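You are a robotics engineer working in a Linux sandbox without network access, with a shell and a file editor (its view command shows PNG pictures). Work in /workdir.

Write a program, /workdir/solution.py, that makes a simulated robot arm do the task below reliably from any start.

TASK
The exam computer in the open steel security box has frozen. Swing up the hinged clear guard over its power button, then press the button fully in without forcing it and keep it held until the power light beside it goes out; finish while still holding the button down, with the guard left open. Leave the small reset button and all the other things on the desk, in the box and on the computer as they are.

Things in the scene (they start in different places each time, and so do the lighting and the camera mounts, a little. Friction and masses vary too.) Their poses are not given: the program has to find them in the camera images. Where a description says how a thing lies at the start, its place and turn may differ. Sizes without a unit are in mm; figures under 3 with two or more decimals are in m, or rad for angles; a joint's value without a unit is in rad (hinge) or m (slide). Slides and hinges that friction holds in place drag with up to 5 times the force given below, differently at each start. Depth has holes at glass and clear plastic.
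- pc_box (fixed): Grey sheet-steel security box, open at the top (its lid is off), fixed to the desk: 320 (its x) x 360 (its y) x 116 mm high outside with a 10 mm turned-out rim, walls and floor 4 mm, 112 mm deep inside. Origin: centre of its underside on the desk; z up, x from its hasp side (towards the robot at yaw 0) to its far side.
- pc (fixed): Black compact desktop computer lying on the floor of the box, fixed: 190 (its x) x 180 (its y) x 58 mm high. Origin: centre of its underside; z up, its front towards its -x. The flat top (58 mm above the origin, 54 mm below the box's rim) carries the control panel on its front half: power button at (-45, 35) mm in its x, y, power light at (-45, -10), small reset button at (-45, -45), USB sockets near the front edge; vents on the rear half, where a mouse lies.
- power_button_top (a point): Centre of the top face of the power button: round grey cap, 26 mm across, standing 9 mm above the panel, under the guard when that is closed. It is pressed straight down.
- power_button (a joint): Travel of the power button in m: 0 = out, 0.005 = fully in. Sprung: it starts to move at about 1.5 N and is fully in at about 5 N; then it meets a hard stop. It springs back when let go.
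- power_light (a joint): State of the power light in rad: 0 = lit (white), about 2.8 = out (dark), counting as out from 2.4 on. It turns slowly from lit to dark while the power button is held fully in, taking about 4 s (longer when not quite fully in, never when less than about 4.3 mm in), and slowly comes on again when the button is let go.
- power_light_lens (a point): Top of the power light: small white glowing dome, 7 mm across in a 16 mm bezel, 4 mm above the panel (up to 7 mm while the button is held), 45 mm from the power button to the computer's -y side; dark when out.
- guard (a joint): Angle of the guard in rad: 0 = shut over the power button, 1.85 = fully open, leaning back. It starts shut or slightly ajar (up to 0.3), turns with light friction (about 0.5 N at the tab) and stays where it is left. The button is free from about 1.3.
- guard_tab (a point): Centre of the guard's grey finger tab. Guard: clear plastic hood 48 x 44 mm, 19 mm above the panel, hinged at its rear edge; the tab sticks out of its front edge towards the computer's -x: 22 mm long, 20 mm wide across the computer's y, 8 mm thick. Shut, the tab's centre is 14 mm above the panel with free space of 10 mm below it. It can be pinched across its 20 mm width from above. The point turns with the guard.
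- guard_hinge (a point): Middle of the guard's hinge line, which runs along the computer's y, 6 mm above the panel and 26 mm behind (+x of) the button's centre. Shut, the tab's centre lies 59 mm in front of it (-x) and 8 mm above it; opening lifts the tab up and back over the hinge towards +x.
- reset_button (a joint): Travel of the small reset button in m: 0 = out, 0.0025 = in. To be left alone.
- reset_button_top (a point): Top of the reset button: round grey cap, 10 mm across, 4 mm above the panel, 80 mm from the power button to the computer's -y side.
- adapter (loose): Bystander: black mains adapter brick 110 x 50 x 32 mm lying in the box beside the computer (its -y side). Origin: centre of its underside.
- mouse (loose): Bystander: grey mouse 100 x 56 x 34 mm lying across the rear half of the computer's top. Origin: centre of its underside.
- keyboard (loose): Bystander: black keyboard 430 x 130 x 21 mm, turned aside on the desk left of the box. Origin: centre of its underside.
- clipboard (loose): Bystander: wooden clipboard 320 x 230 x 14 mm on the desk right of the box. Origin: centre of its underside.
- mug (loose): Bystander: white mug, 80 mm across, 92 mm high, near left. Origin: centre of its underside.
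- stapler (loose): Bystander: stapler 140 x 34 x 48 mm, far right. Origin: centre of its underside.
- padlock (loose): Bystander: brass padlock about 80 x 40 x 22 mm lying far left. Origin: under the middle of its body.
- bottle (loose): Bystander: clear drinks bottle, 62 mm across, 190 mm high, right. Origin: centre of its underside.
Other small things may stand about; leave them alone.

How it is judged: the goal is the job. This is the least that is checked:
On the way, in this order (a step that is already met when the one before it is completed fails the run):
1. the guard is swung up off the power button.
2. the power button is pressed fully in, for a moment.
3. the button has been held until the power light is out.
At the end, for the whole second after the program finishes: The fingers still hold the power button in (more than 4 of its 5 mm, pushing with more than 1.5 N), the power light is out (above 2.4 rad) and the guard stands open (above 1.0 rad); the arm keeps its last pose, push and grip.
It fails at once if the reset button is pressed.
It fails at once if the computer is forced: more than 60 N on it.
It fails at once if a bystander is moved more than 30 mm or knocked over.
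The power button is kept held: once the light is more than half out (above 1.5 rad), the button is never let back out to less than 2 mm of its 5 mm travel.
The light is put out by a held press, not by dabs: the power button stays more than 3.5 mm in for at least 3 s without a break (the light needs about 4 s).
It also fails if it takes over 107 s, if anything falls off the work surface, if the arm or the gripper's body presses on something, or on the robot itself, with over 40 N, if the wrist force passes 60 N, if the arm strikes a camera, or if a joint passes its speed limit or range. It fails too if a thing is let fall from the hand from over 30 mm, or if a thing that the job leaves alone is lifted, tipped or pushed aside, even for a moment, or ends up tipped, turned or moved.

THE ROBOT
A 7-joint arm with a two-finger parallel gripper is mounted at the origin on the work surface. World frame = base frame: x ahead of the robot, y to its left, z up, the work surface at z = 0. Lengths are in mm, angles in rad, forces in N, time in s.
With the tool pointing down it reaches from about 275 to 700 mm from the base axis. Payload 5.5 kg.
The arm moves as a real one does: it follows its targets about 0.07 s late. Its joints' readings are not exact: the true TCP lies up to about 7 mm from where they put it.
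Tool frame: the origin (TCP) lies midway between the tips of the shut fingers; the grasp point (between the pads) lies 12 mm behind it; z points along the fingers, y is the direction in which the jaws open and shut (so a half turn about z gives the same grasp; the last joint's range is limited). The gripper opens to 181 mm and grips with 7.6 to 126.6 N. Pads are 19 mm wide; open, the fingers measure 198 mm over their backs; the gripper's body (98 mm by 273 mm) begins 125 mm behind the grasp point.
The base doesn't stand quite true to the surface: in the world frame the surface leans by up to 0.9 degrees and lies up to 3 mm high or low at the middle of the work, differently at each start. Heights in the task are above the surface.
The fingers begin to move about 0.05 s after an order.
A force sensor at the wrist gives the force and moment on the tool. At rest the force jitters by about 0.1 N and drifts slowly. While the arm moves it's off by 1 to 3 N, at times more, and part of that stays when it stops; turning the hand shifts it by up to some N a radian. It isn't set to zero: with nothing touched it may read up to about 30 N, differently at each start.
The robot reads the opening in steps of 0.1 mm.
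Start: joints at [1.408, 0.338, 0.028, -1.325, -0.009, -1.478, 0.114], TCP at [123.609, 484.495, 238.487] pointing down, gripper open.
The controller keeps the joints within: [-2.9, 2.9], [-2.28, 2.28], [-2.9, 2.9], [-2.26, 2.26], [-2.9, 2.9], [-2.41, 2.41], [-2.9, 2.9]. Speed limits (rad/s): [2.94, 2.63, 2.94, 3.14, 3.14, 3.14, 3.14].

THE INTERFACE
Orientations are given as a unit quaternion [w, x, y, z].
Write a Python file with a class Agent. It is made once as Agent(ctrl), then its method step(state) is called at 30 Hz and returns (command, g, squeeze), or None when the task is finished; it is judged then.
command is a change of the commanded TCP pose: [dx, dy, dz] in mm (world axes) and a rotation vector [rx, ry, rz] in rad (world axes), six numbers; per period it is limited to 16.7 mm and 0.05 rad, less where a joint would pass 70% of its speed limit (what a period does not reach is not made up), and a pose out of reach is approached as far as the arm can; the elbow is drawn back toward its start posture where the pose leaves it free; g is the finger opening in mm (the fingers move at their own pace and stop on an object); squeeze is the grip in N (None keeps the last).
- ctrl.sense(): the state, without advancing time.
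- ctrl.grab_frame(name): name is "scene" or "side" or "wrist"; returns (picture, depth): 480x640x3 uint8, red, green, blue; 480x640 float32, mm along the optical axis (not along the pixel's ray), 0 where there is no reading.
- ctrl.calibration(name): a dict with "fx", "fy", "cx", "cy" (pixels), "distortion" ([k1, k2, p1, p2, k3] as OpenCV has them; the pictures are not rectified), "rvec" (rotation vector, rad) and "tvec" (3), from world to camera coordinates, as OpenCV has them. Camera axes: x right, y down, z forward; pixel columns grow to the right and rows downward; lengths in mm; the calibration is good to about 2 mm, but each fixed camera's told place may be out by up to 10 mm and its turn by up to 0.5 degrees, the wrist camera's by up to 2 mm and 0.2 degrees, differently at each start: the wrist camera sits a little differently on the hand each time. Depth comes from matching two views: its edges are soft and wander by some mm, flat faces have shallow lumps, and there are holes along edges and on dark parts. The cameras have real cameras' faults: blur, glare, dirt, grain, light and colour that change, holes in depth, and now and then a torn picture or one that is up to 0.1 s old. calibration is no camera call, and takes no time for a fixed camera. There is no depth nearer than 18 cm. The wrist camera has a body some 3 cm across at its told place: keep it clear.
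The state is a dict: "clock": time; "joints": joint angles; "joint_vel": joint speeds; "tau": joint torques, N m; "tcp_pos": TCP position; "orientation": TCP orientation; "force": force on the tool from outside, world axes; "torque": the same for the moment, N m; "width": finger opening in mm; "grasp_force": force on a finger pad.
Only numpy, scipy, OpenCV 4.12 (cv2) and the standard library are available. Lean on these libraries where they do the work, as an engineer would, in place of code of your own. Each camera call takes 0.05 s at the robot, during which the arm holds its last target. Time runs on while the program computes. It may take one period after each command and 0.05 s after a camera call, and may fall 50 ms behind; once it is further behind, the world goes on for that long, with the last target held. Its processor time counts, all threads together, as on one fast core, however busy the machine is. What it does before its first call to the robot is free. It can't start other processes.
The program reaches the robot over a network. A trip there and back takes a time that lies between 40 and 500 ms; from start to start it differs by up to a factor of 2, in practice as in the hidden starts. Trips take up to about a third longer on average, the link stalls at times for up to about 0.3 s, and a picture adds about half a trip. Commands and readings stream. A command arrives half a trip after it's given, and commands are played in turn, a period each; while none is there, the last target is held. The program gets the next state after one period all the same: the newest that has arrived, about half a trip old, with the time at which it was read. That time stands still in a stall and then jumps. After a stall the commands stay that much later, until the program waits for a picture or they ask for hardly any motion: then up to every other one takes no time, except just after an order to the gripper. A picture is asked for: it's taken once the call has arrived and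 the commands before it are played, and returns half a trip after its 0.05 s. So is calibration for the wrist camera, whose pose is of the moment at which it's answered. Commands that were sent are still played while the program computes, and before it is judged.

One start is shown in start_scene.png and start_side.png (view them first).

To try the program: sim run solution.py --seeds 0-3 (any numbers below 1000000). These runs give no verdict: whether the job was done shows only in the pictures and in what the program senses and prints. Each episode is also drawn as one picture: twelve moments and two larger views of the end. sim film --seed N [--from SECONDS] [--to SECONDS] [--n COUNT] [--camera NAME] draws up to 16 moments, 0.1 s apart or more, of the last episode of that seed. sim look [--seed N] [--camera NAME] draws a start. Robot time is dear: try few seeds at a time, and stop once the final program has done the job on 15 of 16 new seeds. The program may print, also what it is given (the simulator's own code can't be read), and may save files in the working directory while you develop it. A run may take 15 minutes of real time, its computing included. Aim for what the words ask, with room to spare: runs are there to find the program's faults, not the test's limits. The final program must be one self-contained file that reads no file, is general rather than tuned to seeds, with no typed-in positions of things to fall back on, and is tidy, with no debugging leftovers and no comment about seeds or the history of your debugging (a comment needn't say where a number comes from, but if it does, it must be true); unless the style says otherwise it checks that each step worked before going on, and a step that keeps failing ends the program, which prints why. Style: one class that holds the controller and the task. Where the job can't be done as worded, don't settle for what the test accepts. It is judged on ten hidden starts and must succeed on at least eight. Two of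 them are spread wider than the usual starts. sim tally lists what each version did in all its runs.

View /workdir/start_scene.png

View /workdir/start_side.png

```bash
cd /workdir; ls -la; sim --help; sim run --help; sim look --help; sim film --help; nproc; python3 -V
```

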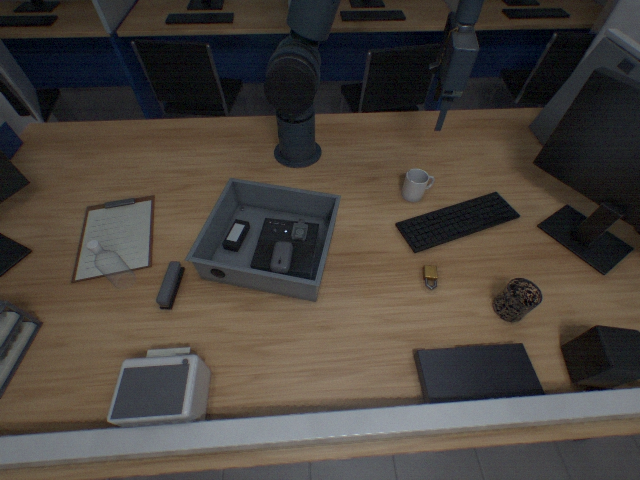

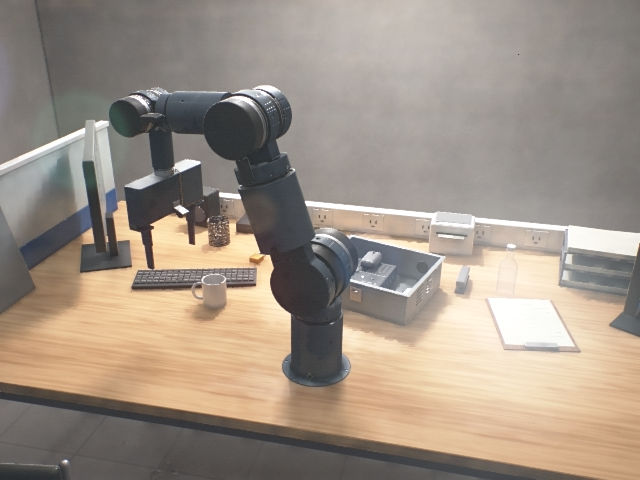

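```text
total 840
drwxr-xr-x  3 agent agent   4096 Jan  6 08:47 .
drwxr-xr-x 23 root  root    4096 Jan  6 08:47 ..
drwxr-xr-x  2 agent agent   4096 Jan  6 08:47 pics
-rw-r--r--  1 agent agent 482218 Jan  1  1970 start_scene.png
-rw-r--r--  1 agent agent 363677 Jan  1  1970 start_side.png
usage: sim [-h] {run,look,film,tally} ...

positional arguments:
  {run,look,film,tally}

options:
  -h, --help            show this help message and exit
usage: sim run [-h] [--seeds SEEDS] [--film] program

positional arguments:
  program

options:
  -h, --help     show this help message and exit
  --seeds SEEDS
  --film
usage: sim look [-h] [--seed SEED] [--camera CAMERA]

options:
  -h, --help       show this help message and exit
  --seed SEED
  --camera CAMERA
usage: sim film [-h] [--seed SEED] [--from START] [--to STOP] [--n N]
                [--camera CAMERA]

options:
  -h, --help       show this help message and exit
  --seed SEED
  --from START
  --to STOP
  --n N
  --camera CAMERA
4
Python 3.13.15
```

```bash
cd /workdir; for s in 1 2 3 4 5 6; do sim look --seed $s --camera scene; done; sim look --seed 1 --camera wrist; ls pics; sim tally
```

```text
picture: /workdir/pics/look_1.png
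picture: /workdir/pics/look_2.png
picture: /workdir/pics/look_3.png
picture: /workdir/pics/look_4.png
picture: /workdir/pics/look_5.png
picture: /workdir/pics/look_6.png
picture: /workdir/pics/look_7.png
look_1.png
look_2.png
look_3.png
look_4.png
look_5.png
look_6.png
look_7.png
no runs yet
```

```bash
cd /workdir; python3 -c "
import cv2,numpy as np
ims=[cv2.imread(f'pics/look_{i}.png') for i in range(1,8)]
print([i.shape for i in ims])
cv2.imwrite('m.png',np.vstack([np.hstack(ims[:3]),np.hstack(ims[3:6])]))"
```

View /workdir/m.png

View /workdir/pics/look_7.png

```text
[(480, 640, 3), (480, 640, 3), (480, 640, 3), (480, 640, 3), (480, 640, 3), (480, 640, 3), (480, 640, 3)]
```

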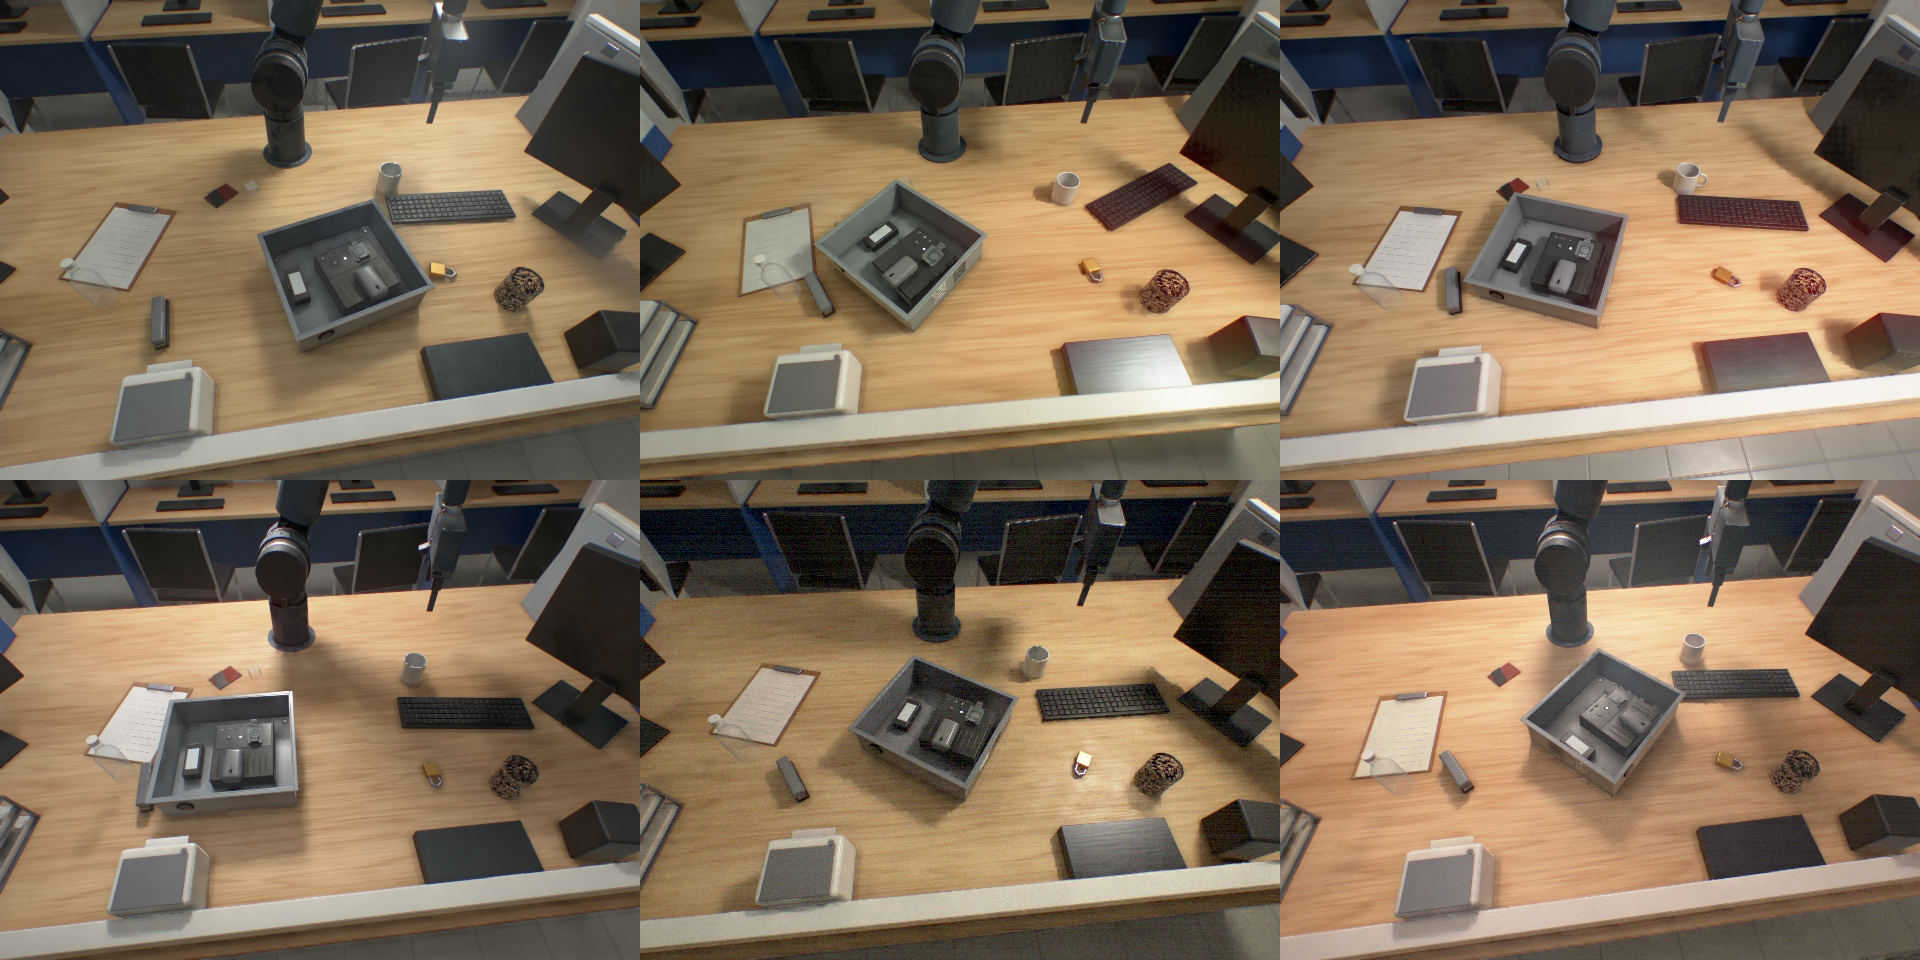

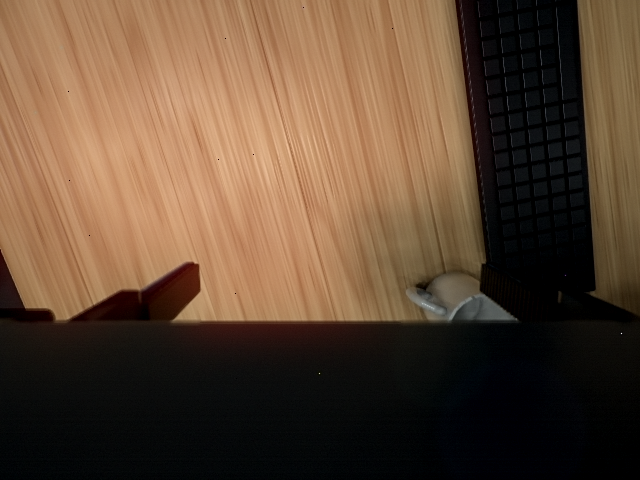

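```bash
cd /workdir; mkdir -p d; cat > e0.py <<'E'
import numpy as np, pickle, time
class Agent:
    def __init__(s,c): s.c=c
    def step(s,st):
        c=s.c; o={'st':st}
        for n in ('scene','side','wrist'):
            t=c.sense()['clock']
            o[n]=(c.grab_frame(n),c.calibration(n)); print(n,c.sense()['clock']-t)
        print(st); print(o['wrist'][1]); print(o['scene'][1])
        pickle.dump(o,open(f'd/e0_{time.time_ns()}.pkl','wb'))
        return None
E
sim run e0.py --seeds 1-6; ls d pics
```

```text
seed 1: ran (3.36 s)
  peaks (forces smoothed over 0.04 s; joint_speed as a share of its limit): {'wrist_N': 0.08, 'joint_speed': 0.0}
  printed:
    scene 0.4083
    side 0.5167
    wrist 0.9666999999999999
    {'clock': 0.0, 'joints': array([ 1.4078087 ,  0.33867621,  0.02809213, -1.32554374, -0.00919659,
           -1.47849947,  0.11409765]), 'joint_vel': array([-0.00213492, -0.0001684 ,  0.0028033 ,  0.00205106,  0.00114232,
            0.00217738,  0.00138892]), 'tau': array([-7.46442841e-01, -7.11247947e+01, -3.70651410e+00,  2.57814603e+01,
           -1.83943923e+00,  3.58876172e-02,  7.33921431e-03]), 'tcp_pos': array([123.47104451, 484.22025959, 238.04801496]), 'orientation': array([ 2.86641011e-04,  7.89665517e-01,  6.13537377e-01, -4.18411747e-04]), 'force': array([ 1.53395799, -9.41138984, -4.31671873]), 'torque': array([-0.10657652,  0.02530156, -0.10259111]), 'grasp_force': 0.0, 'width': 180.868}
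    {'fx': 392.94, 'fy': 392.35, 'cx': 317.83, 'cy': 243.05, 'distortion': array([-0.05118,  0.06242,  0.00037,  0.00159, -0.02186]), 'rvec': array([-2.9284402 ,  0.36680377,  0.03553905]), 'tvec': array([ 14.13580142, 466.0971357 , 581.59154999])}
    {'fx': 330.26666666666665, 'fy': 330.26666666666665, 'cx': 319.5, 'cy': 239.5, 'distortion': array([-0.0033,  0.0014,  0.    ,  0.    ,  0.    ]), 'rvec': array([ 1.94751511,  1.70485647, -0.57000095]), 'tvec': array([-133.07558146, -363.60284429, 1353.57397885])}
seed 2: ran (3.78 s)
  peaks (forces smoothed over 0.04 s; joint_speed as a share of its limit): {'wrist_N': 0.04, 'joint_speed': 0.0}
  printed:
    scene 0.4333
    side 0.7
    wrist 1.1584
    {'clock': 0.0, 'joints': array([ 1.40780605,  0.33868623,  0.02809024, -1.32553682, -0.00920632,
           -1.47849015,  0.11410121]), 'joint_vel': array([ 0.0016176 ,  0.00077998,  0.00127343, -0.00185681,  0.00126494,
            0.00061937,  0.00019981]), 'tau': array([ 1.98359299e-01, -7.25000416e+01, -3.49362852e+00,  2.56675790e+01,
           -1.77062629e+00, -4.29231445e-02, -1.33952167e-03]), 'tcp_pos': array([123.47851525, 484.22571936, 238.04615735]), 'orientation': array([ 2.88062121e-04,  7.89667711e-01,  6.13534557e-01, -4.12682577e-04]), 'force': array([ -0.38094698,  -3.68285552, -14.34538994]), 'torque': array([ 0.1077949 ,  0.2045462 , -0.05613607]), 'grasp_force': 0.0, 'width': 180.868}
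    {'fx': 392.94, 'fy': 392.35, 'cx': 317.83, 'cy': 243.05, 'distortion': array([-0.05118,  0.06242,  0.00037,  0.00159, -0.02186]), 'rvec': array([-2.92843453,  0.36682583,  0.03553332]), 'tvec': array([ 14.13335396, 466.10207744, 581.58754856])}
    {'fx': 330.26666666666665, 'fy': 330.26666666666665, 'cx': 319.5, 'cy': 239.5, 'distortion': array([-0.0033,  0.0014,  0.    ,  0.    ,  0.    ]), 'rvec': array([ 1.92467362,  1.78556655, -0.57311977]), 'tvec': array([ -82.99680022, -387.92642174, 1371.44041951])}
seed 3: ran (3.03 s)
  peaks (forces smoothed over 0.04 s; joint_speed as a share of its limit): {'wrist_N': 0.06, 'joint_speed': 0.0}
  printed:
    scene 0.35
    side 0.4333
    wrist 0.8167000000000001
    {'clock': 0.0, 'joints': array([ 1.40779376,  0.3386836 ,  0.02807494, -1.32553797, -0.00919743,
           -1.47849903,  0.11410309]), 'joint_vel': array([ 3.95134039e-04,  1.27477950e-03, -5.05092634e-04, -1.63406748e-03,
           -1.62532390e-04, -1.39109255e-03,  5.02382775e-05]), 'tau': array([ 8.67215141e-01, -5.56700772e+01, -3.09454947e+00,  2.56895883e+01,
           -1.70118528e+00, -1.03009228e-02,  9.21771912e-03]), 'tcp_pos': array([123.48704086, 484.217071  , 238.04723277]), 'orientation': array([ 2.89370201e-04,  7.89676733e-01,  6.13522942e-01, -4.16672500e-04]), 'force': array([ 4.68213505, -0.08714753,  0.30380595]), 'torque': array([-0.00022014, -0.06264577, -0.03793438]), 'grasp_force': 0.0, 'width': 180.868}
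    {'fx': 392.94, 'fy': 392.35, 'cx': 317.83, 'cy': 243.05, 'distortion': array([-0.05118,  0.06242,  0.00037,  0.00159, -0.02186]), 'rvec': array([-2.92843114,  0.3668499 ,  0.03552477]), 'tvec': array([ 14.12903269, 466.09795303, 581.59130017])}
    {'fx': 330.26666666666665, 'fy': 330.26666666666665, 'cx': 319.5, 'cy': 239.5, 'distortion': array([-0.0033,  0.0014,  0.    ,  0.    ,  0.    ]), 'rvec': array([ 1.94732157,  1.77832837, -0.55893479]), 'tvec': array([ -87.88301958, -394.36545386, 1365.62125723])}
seed 4: ran (3.58 s)
  peaks (forces smoothed over 0.04 s; joint_speed as a share of its limit): {'wrist_N': 0.03, 'joint_speed': 0.0}
  printed:
    scene 0.4417
    side 0.6916
    wrist 0.9667000000000001
    {'clock': 0.0, 'joints': array([ 1.40780779,  0.33867303,  0.0280915 , -1.32553532, -0.00919647,
           -1.47850316,  0.11409133]), 'joint_vel': array([-0.00070119, -0.0011782 , -0.00131816,  0.00041608,  0.00074335,
           -0.00026739, -0.00017888]), 'tau': array([-5.45626578e-01, -7.09149899e+01, -3.59918131e+00,  3.46529196e+01,
           -1.82815089e+00,  5.10838936e-02, -3.38836217e-03]), 'tcp_pos': array([123.47212602, 484.22268034, 238.05257563]), 'orientation': array([ 2.83941265e-04,  7.89664069e-01,  6.13539245e-01, -4.15529770e-04]), 'force': array([-11.57529819,  -0.90598392,  -3.53707859]), 'torque': array([ 0.01558683,  0.3638721 , -0.1218116 ]), 'grasp_force': 0.0, 'width': 180.868}
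    {'fx': 392.94, 'fy': 392.35, 'cx': 317.83, 'cy': 243.05, 'distortion': array([-0.05118,  0.06242,  0.00037,  0.00159, -0.02186]), 'rvec': array([-2.92844189,  0.36681145,  0.03553685]), 'tvec': array([ 14.13448164, 466.09655167, 581.59178284])}
    {'fx': 330.26666666666665, 'fy': 330.26666666666665, 'cx': 319.5, 'cy': 239.5, 'distortion': array([-0.0033,  0.0014,  0.    ,  0.    ,  0.    ]), 'rvec': array([ 1.92098797,  1.74069074, -0.60802123]), 'tvec': array([-116.32683235, -336.03112184, 1390.41160125])}
seed 5: ran (3.89 s)
  peaks (forces smoothed over 0.04 s; joint_speed as a share of its limit): {'wrist_N': 0.04, 'joint_speed': 0.0}
  printed:
    scene 0.55
    side 0.6499999999999999
    wrist 1.1666999999999998
    {'clock': 0.0, 'joints': array([ 1.40780267,  0.33868295,  0.02809001, -1.32554531, -0.00919747,
           -1.47850374,  0.11408963]), 'joint_vel': array([-0.00120551, -0.00232986,  0.00064273,  0.00041308,  0.00120546,
           -0.00406078, -0.00152962]), 'tau': array([ 5.69985022e-02, -5.61397305e+01, -3.59551363e+00,  2.56402730e+01,
           -1.79311958e+00, -5.17860762e-02,  1.08437698e-02]), 'tcp_pos': array([123.47488774, 484.21577046, 238.04426889]), 'orientation': array([ 2.91536965e-04,  7.89665490e-01,  6.13537408e-01, -4.22428955e-04]), 'force': array([  2.35574889, -11.78137885,  -2.27885157]), 'torque': array([-0.69641979, -0.23004613,  0.47810478]), 'grasp_force': 0.0, 'width': 180.868}
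    {'fx': 392.94, 'fy': 392.35, 'cx': 317.83, 'cy': 243.05, 'distortion': array([-0.05118,  0.06242,  0.00037,  0.00159, -0.02186]), 'rvec': array([-2.92843405,  0.36681958,  0.03553564]), 'tvec': array([ 14.1347463 , 466.10218292, 581.58824368])}
    {'fx': 330.26666666666665, 'fy': 330.26666666666665, 'cx': 319.5, 'cy': 239.5, 'distortion': array([-0.0033,  0.0014,  0.    ,  0.    ,  0.    ]), 'rvec': array([ 1.91754556,  1.77697474, -0.54824141]), 'tvec': array([ -88.88340571, -383.3509135 , 1366.72412773])}
seed 6: ran (3.57 s)
  peaks (forces smoothed over 0.04 s; joint_speed as a share of its limit): {'wrist_N': 0.04, 'joint_speed': 0.0}
  printed:
    scene 0.3833
    side 0.5667
    wrist 1.1083
    {'clock': 0.0, 'joints': array([ 1.40780168,  0.33867247,  0.02809247, -1.32554119, -0.00920451,
           -1.47849467,  0.11409912]), 'joint_vel': array([ 0.00019807, -0.00135224, -0.00074664,  0.00076199,  0.00037047,
           -0.00124081,  0.00031095]), 'tau': array([-6.13039203e-01, -7.14974611e+01, -3.71142891e+00,  2.57451349e+01,
           -1.84643199e+00,  1.76503494e-02,  1.59180621e-03]), 'tcp_pos': array([123.47837204, 484.2227343 , 238.05125688]), 'orientation': array([ 2.85572681e-04,  7.89667806e-01,  6.13534436e-01, -4.11698561e-04]), 'force': array([-5.28551796, 13.2489659 ,  1.48846484]), 'torque': array([0.34971373, 0.12390469, 0.13930119]), 'grasp_force': 0.0, 'width': 180.868}
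    {'fx': 392.94, 'fy': 392.35, 'cx': 317.83, 'cy': 243.05, 'distortion': array([-0.05118,  0.06242,  0.00037,  0.00159, -0.02186]), 'rvec': array([-2.92843919,  0.36680532,  0.03553909]), 'tvec': array([ 14.13591511, 466.09768351, 581.59133485])}
    {'fx': 330.26666666666665, 'fy': 330.26666666666665, 'cx': 319.5, 'cy': 239.5, 'distortion': array([-0.0033,  0.0014,  0.    ,  0.    ,  0.    ]), 'rvec': array([ 1.94608112,  1.74058421, -0.56440887]), 'tvec': array([-121.47840059, -367.16061075, 1375.15530973])}
6 run
d:
e0_1799225359845062784.pkl
e0_1799225360084962680.pkl
e0_1799225360184762518.pkl
e0_1799225360306919194.pkl
e0_1799225366022556460.pkl
e0_1799225366076141546.pkl

pics:
look_1.png
look_2.png
look_3.png
look_4.png
look_5.png
look_6.png
look_7.png
```

```bash
cd /workdir; cat > a0.py <<'E'
import numpy as np,cv2,pickle,glob
from scipy.spatial.transform import Rotation as R
np.set_printoptions(precision=3,suppress=True)
def cloud(dep,cal):
    K=np.array([[cal['fx'],0,cal['cx']],[0,cal['fy'],cal['cy']],[0,0,1]])
    v,u=np.mgrid[:480,:640]
    n=cv2.undistortPoints(np.stack([u,v],-1).reshape(-1,1,2).astype(np.float32),K,cal['distortion']).reshape(480,640,2)
    P=np.dstack([n*dep[...,None],dep])
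    return (P-cal['tvec'])@R.from_rotvec(cal['rvec']).as_matrix()
if __name__=='__main__':
  ims=[]
  for f in sorted(glob.glob('d/e0*')):
    o=pickle.load(open(f,'rb'))
    (im,dep),cal=o['scene']
    P=cloud(dep,cal)
    z=np.clip((P[...,2]+20)/170*255,0,255).astype(np.uint8)
    c=cv2.applyColorMap(z,cv2.COLORMAP_TURBO);c[dep==0]=0
    ims.append(cv2.resize(c[120:380,130:470],None,fx=1.8,fy=1.8,interpolation=0))
    print(-R.from_rotvec(cal['rvec']).inv().apply(cal['tvec']))
  cv2.imwrite('m.png',np.vstack([np.hstack(ims[:3]),np.hstack(ims[3:6])]))
  cal=o['wrist'][1];st=o['st']
  Rt=R.from_quat(st['orientation'],scalar_first=True);Rc=R.from_rotvec(cal['rvec']).inv()
  print(Rt.as_matrix());print(Rt.inv().apply(-Rc.apply(cal['tvec'])-st['tcp_pos']));print((Rt.inv()*Rc).as_matrix())
  cal=o['side'][1];print(-R.from_rotvec(cal['rvec']).inv().apply(cal['tvec']))
E
python3 a0.py
```

View /workdir/m.png

```text
[1107.753  -11.921  894.936]
[1117.671  -22.454  855.796]
[1126.029   18.158  889.619]
[1118.159   -2.77   887.659]
[1114.66    -7.681  893.359]
[1110.964  -24.043  887.679]
[[ 0.247  0.969 -0.   ]
 [ 0.969 -0.247 -0.001]
 [-0.001 -0.    -1.   ]]
[  68.344  -14.305 -244.228]
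[[ 0.    -0.982 -0.189]
 [ 1.     0.001 -0.   ]
 [ 0.    -0.189  0.982]]
[-1559.922  -391.715  1126.787]
```

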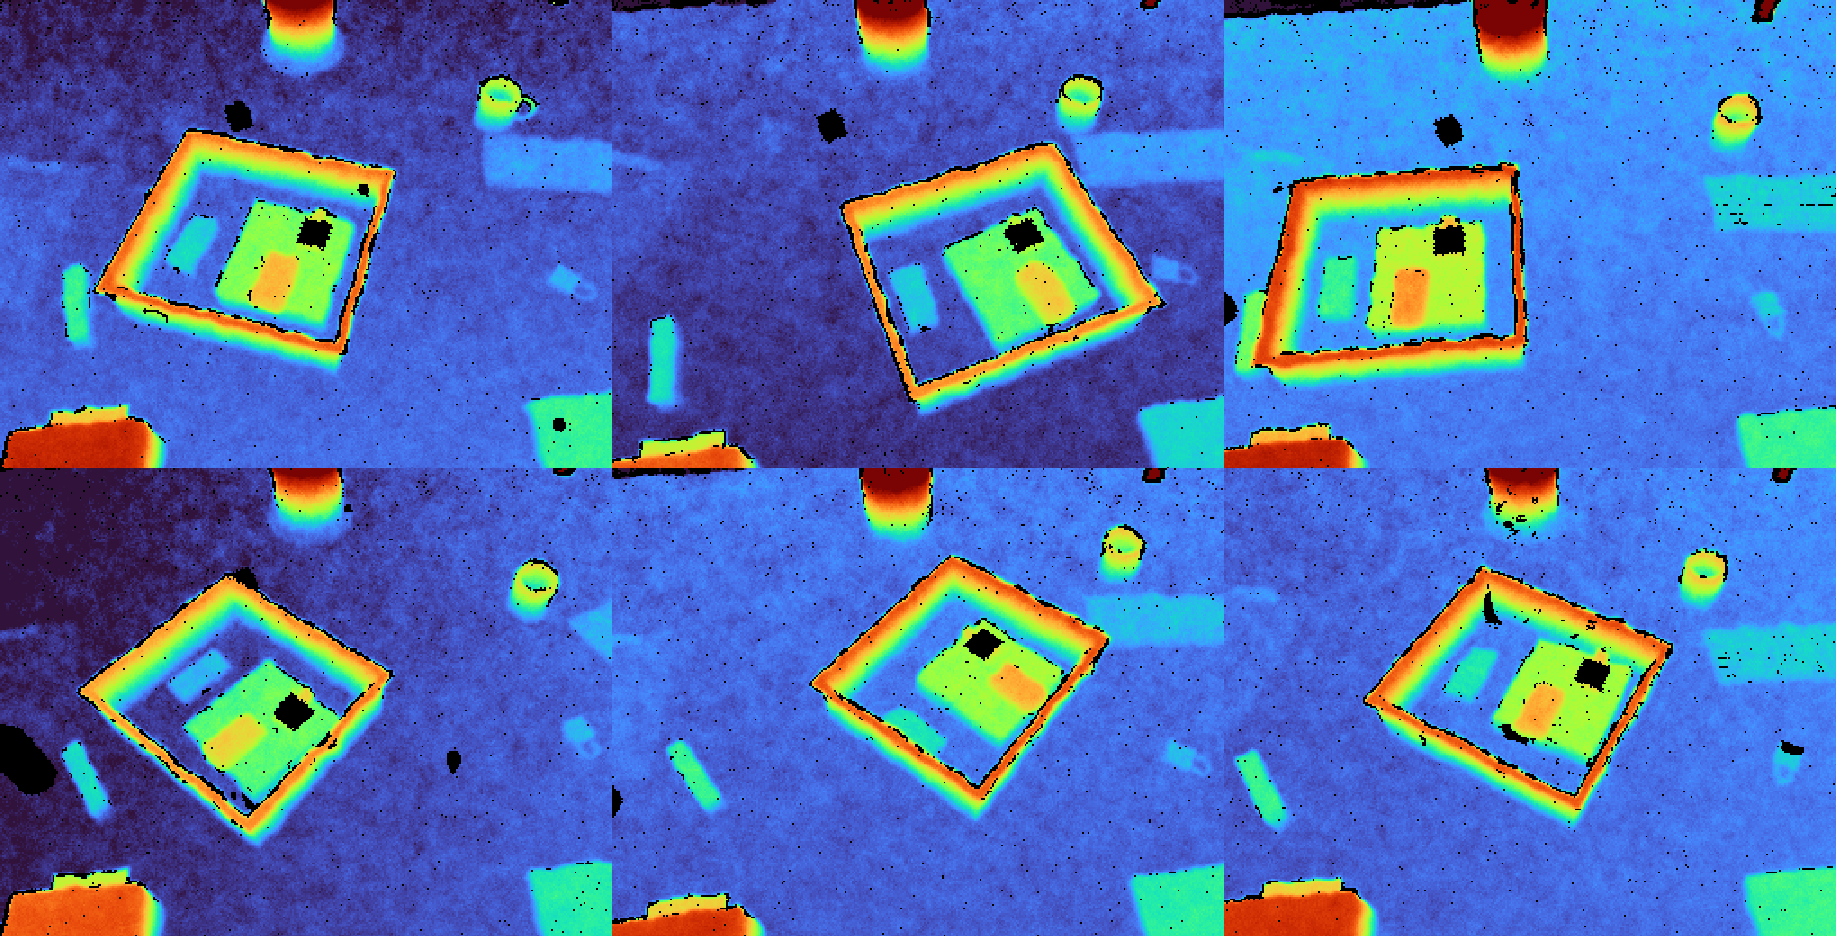

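```bash
cd /workdir; cat > base.py <<'E'
import cv2
import numpy as np
from scipy.optimize import least_squares
from scipy.spatial.transform import Rotation as Rot

DT = 1 / 30
PANEL_HEIGHT = 62.0


class Failure(Exception):
    pass


def yaw_matrix(yaw):
    return Rot.from_euler("z", yaw).as_matrix()


class View:
    def __init__(self, picture, depth, cal):
        self.picture, self.depth = picture, depth
        self.K = np.array([[cal["fx"], 0, cal["cx"]], [0, cal["fy"], cal["cy"]], [0, 0, 1.0]])
        self.dist = np.asarray(cal["distortion"], float)
        self.R = Rot.from_rotvec(cal["rvec"]).as_matrix()
        self.centre = -self.R.T @ np.asarray(cal["tvec"], float)

    def project(self, points):
        c = (np.asarray(points, float) - self.centre) @ self.R.T
        x, y = c[..., 0] / c[..., 2], c[..., 1] / c[..., 2]
        k1, k2, p1, p2, k3 = self.dist
        r2 = x * x + y * y
        g = 1 + r2 * (k1 + r2 * (k2 + r2 * k3))
        u = x * g + 2 * p1 * x * y + p2 * (r2 + 2 * x * x)
        v = y * g + 2 * p2 * x * y + p1 * (r2 + 2 * y * y)
        return np.stack([u * self.K[0, 0] + self.K[0, 2], v * self.K[1, 1] + self.K[1, 2]], -1)

    def rays(self, pixels):
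        n = cv2.undistortPoints(np.asarray(pixels, float).reshape(-1, 1, 2), self.K, self.dist).reshape(-1, 2)
        return np.c_[n, np.ones(len(n))] @ self.R

    def cloud(self, stride):
        v, u = np.nonzero(self.depth[::stride, ::stride])
        v, u = v * stride, u * stride
        return self.centre + self.rays(np.c_[u, v]) * self.depth[v, u, None]

    def sample(self, image, points, interp=cv2.INTER_LINEAR):
        return cv2.remap(image, self.project(points).astype(np.float32), None, interp)

    def seen_at(self, points):
        """Surface points seen in the direction of the given ones; NaN in holes."""
        depth = self.sample(self.depth, points, cv2.INTER_NEAREST)
        ray = points - self.centre
        return self.centre + ray * (np.where(depth > 0, depth, np.nan) / (ray @ self.R[2]))[..., None]


def fit_plane(points, bands):
    A = np.c_[points[:, :2], np.ones(len(points))]
    plane = np.array([0, 0, np.median(points[:, 2])])
    for band in bands:
        near = np.abs(points[:, 2] - A @ plane) < band
        plane = np.linalg.lstsq(A[near], points[near, 2], rcond=None)[0]
    return plane


def find_computer(view):
    cell = 4.0
    pts = view.cloud(4)
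    desk = fit_plane(pts[(np.abs(pts[:, 2]) < 45) & (pts[:, 0] > 50) & (pts[:, 0] < 850) & (np.abs(pts[:, 1]) < 600)], (20, 10, 6))
    x, y = np.meshgrid(np.arange(50, 900, cell), np.arange(-500, 500, cell))
    level = desk[0] * x + desk[1] * y + desk[2] + PANEL_HEIGHT
    seen = view.seen_at(np.dstack([x, y, level]))
    rise = seen[..., 2] - level
    flat = (np.abs(rise) < 9).astype(np.float32)
    low = (rise < -20).astype(np.float32)
    hole = np.isnan(view.seen_at(np.dstack([x, y, level + 12]))[..., 2]).astype(np.float32)
    half = 40
    tx, ty = np.meshgrid(*[np.arange(-half, half + 1) * cell] * 2)
    best = (-np.inf,)
    for yaw in np.radians(np.arange(-90, 91, 4)):
        px, py = tx * np.cos(yaw) + ty * np.sin(yaw), ty * np.cos(yaw) - tx * np.sin(yaw)
        top = (np.abs(px) < 95) & (np.abs(py) < 90)
        ring = (np.abs(px) < 115) & (np.abs(py) < 110) & ~top
        hood = (np.abs(px + 43) < 24) & (np.abs(py - 35) < 22)
        front = top & ~hood & (px < 0)
        unit = lambda m: (m / m.sum()).astype(np.float32)
        score = (cv2.matchTemplate(flat, unit(front) + 0.5 * unit(top) - 0.7 * unit(ring), cv2.TM_CCORR)
                 - cv2.matchTemplate(low, unit(top), cv2.TM_CCORR)
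                 + 0.5 * cv2.matchTemplate(hole, unit(hood), cv2.TM_CCORR))
        _, peak, _, (i, j) = cv2.minMaxLoc(score)
        if peak > best[0]:
            at = j + half, i + half
            best = peak, np.array([x[at], y[at], level[at]]), yaw
    return best
E
cat > a1.py <<'E'
from base import *
import pickle,glob,time
for f in sorted(glob.glob('d/e0*')):
    o=pickle.load(open(f,'rb'));(im,dep),cal=o['scene']
    t=time.process_time();b=find_computer(View(im,dep,cal));print(b[0],b[1],np.degrees(b[2]),time.process_time()-t)
E
python3 a1.py
cat base.py > e1.py; cat >> e1.py <<'E'
import pickle,time
class Agent:
    def __init__(s,c):
        s.ctrl=c; s.task=s.run(); s.g=181.; s.sq=10.; s.log=[]
    def step(s,st):
        s.state=st; s.log.append(st)
        c=next(s.task,None)
        return None if c is None else (c,s.g,s.sq)
    def wait(s,t):
        for _ in range(round(t/DT)): yield np.zeros(6)
    def move(s,p,R,speed=250):
        d=p-s.pos; r=(R*s.rot.inv()).as_rotvec()
        n=int(max(1.6*np.linalg.norm(d)/speed,1.6*np.linalg.norm(r)/0.9,0.4)/DT)
        for k in np.diff((1-np.cos(np.linspace(0,np.pi,n+1)))/2): yield np.r_[d*k,r*k]
        s.pos,s.rot=p,R
    def look(s,n): return (*s.ctrl.grab_frame(n),s.ctrl.calibration(n))
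    def run(s):
        s.pos=s.state['tcp_pos'];s.rot=Rot.from_quat(s.state['orientation'],scalar_first=True)
        o={'scene':s.look('scene'),'w':[]}
        sc,c,yaw=find_computer(View(*o['scene']));o['pc']=c,yaw;print(sc,c,yaw)
        Y=yaw_matrix(yaw);R=Rot.from_matrix(Y@np.diag([1,-1,-1.]))
        s.g=0
        yield from s.move(np.r_[(c+Y@[-90,10,0])[:2],260],R)
        for p,g in (([-90,10,110],0),([-85,35,55],50),([-85,35,55],20)):
            s.g=g
            yield from s.move(c+Y@p,R)
            yield from s.wait(.8)
            o['w'].append((s.look('wrist'),s.ctrl.sense(),s.pos))
            print(s.state['clock'],s.state['tcp_pos']-s.pos,(Rot.from_quat(s.state['orientation'],scalar_first=True)*R.inv()).as_rotvec(),s.state['joints'].round(2))
        o['side']=s.look('side');o['scene2']=s.look('scene');o['log']=s.log
        pickle.dump(o,open(f'd/e1_{int(c[0])}_{int(c[1])}.pkl','wb'))
E
sim run e1.py --seeds 4-9
```

```text
1.597611665725708 [598.         -56.          59.54505917] -18.0 0.12439998899999982
1.5591429471969604 [630.         152.          53.27499076] 22.0 0.10633953699999998
1.505521535873413 [ 582.         -164.           71.01823085] 2.0 0.10259065499999998
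1.5903053283691406 [586.         -96.          51.79135289] -50.0 0.11062948799999983
1.5971224308013916 [498.         128.          63.84725112] 42.0 0.10838699500000004
1.5495796203613281 [542.          40.          64.95106016] -26.0 0.11043667800000012
seed 4: ran (14.67 s, 0.12 s of it while the program computed)
  peaks (forces smoothed over 0.04 s; joint_speed as a share of its limit): {'wrist_N': 3.41, 'joint_speed': 0.23}
  printed:
    1.505521535873413 [ 582.         -164.           71.01823085] 0.03490658503988659
    6.6 [ 0.82609878  0.49566237 -0.68407301] [6.29133853e-05 1.53602734e-03 1.97816487e-03] [-0.08  0.47 -0.2  -1.33  0.09 -1.35 -0.31]
    8.9083 [ 0.93145771  0.7176867  -0.07956404] [-0.00036366 -0.00056022  0.00119079] [-0.07  0.47 -0.12 -1.47  0.06 -1.2  -0.24]
    11.0833 [-0.02930456  0.26389481  0.42934327] [ 4.40559397e-05 -6.69692483e-04 -1.64937552e-04] [-0.1   0.46 -0.08 -1.49  0.04 -1.2  -0.22]
seed 5: ran (14.54 s, 0.19 s of it while the program computed)
  peaks (forces smoothed over 0.04 s; joint_speed as a share of its limit): {'wrist_N': 2.95, 'joint_speed': 0.21}
  printed:
    1.5495796203613281 [542.          40.          64.95106016] -0.4537856055185257
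    5.2917 [ 0.75645943  1.14004719 -0.36029759] [-0.00071895  0.00104955  0.00225962] [ 0.48  0.39 -0.25 -1.47  0.1  -1.29  0.67]
    7.6833 [-0.66341591  1.33481222 -1.42730886] [-4.75923987e-04  2.65565708e-03  7.60666783e-05] [ 0.44  0.45 -0.16 -1.54  0.08 -1.16  0.72]
    10.1 [0.12471229 0.17389358 0.47801501] [-0.0005513  -0.00093226 -0.000259  ] [ 0.41  0.43 -0.12 -1.55  0.05 -1.16  0.74]
seed 6: ran (13.65 s, 0.14 s of it while the program computed)
  peaks (forces smoothed over 0.04 s; joint_speed as a share of its limit): {'wrist_N': 2.57, 'joint_speed': 0.22}
  printed:
    1.5971224308013916 [498.         128.          63.84725112] 0.7330382858376184
    5.0583 [1.22790112 0.93556185 0.52458875] [-5.65428967e-05 -2.72161699e-05  3.01219325e-03] [ 0.5   0.29 -0.25 -1.6   0.08 -1.25 -0.51]
    7.4417 [0.34117069 0.63281301 0.6863414 ] [-0.0004303  -0.00159072  0.00248675] [ 0.51  0.3  -0.19 -1.75  0.06 -1.09 -0.43]
    9.6917 [0.18732656 0.27340556 0.43661686] [ 0.00071567 -0.00090782 -0.00014078] [ 0.49  0.3  -0.16 -1.76  0.05 -1.09 -0.42]
seed 7: ran (14.04 s, 0.09 s of it while the program computed)
  peaks (forces smoothed over 0.04 s; joint_speed as a share of its limit): {'wrist_N': 2.73, 'joint_speed': 0.21}
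  printed:
    1.5279746055603027 [578.        196.         68.4277771] 0.17453292519943295
    4.9 [ 0.44010952  2.56338989 -0.06742954] [0.00065089 0.00029457 0.00304487] [ 0.57  0.47 -0.14 -1.33  0.07 -1.35  0.25]
    7.3583 [-0.30596006  0.78879704 -0.48102554] [-1.45536608e-03  6.36603591e-05  1.57726841e-03] [ 0.57  0.51 -0.08 -1.42  0.04 -1.22  0.31]
    9.7083 [0.11165613 0.21795088 0.43553932] [ 8.94318716e-05 -9.86618813e-04 -1.52927849e-04] [ 0.54  0.5  -0.04 -1.43  0.02 -1.22  0.32]
seed 8: ran (14.32 s, 0.06 s of it while the program computed)
  peaks (forces smoothed over 0.04 s; joint_speed as a share of its limit): {'wrist_N': 3.61, 'joint_speed': 0.21}
  printed:
    1.5165905952453613 [542.          68.          55.34855269] 0.3141592653589793
    5.4333 [1.13039618 0.41954776 0.5620256 ] [-0.00118431 -0.00031019  0.00199225] [ 0.41  0.35 -0.24 -1.55  0.09 -1.25 -0.17]
    7.9333 [ 0.01196446  1.37235264 -0.0938226 ] [ 1.28911471e-04 -6.64411776e-05  1.68611940e-03] [ 0.41  0.38 -0.17 -1.67  0.07 -1.1  -0.09]
    10.225 [0.00694616 0.13848676 0.44339535] [ 0.00013262 -0.00072225 -0.00024196] [ 0.38  0.37 -0.14 -1.68  0.06 -1.1  -0.08]
seed 9: ran (13.98 s, 0.06 s of it while the program computed)
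  peaks (forces smoothed over 0.04 s; joint_speed as a share of its limit): {'wrist_N': 2.59, 'joint_speed': 0.21}
  printed:
    1.5888628959655762 [594.          60.          60.99873278] -0.4537856055185257
    5.425 [ 0.12554988  0.39410666 -0.85161012] [-0.00182455  0.00164564  0.0012084 ] [ 0.41  0.49 -0.17 -1.32  0.08 -1.34  0.7 ]
    7.7833 [-0.26014072  1.37191935  0.15522902] [-0.00101829 -0.00045159  0.0022157 ] [ 0.39  0.55 -0.09 -1.38  0.05 -1.22  0.75]
    10.0 [2.66857712e-04 1.59167182e-01 4.25459650e-01] [-0.00061657 -0.00057301 -0.00018958] [ 0.36  0.53 -0.04 -1.39  0.02 -1.22  0.77]
seed 4 drawn, picture: /workdir/pics/film_12_4.png
seed 5 drawn, picture: /workdir/pics/film_12_5.png
seed 6 drawn, picture: /workdir/pics/film_12_6.png
seed 7 drawn, picture: /workdir/pics/film_12_7.png
seed 8 drawn, picture: /workdir/pics/film_12_8.png
seed 9 drawn, picture: /workdir/pics/film_12_9.png
6 run
```

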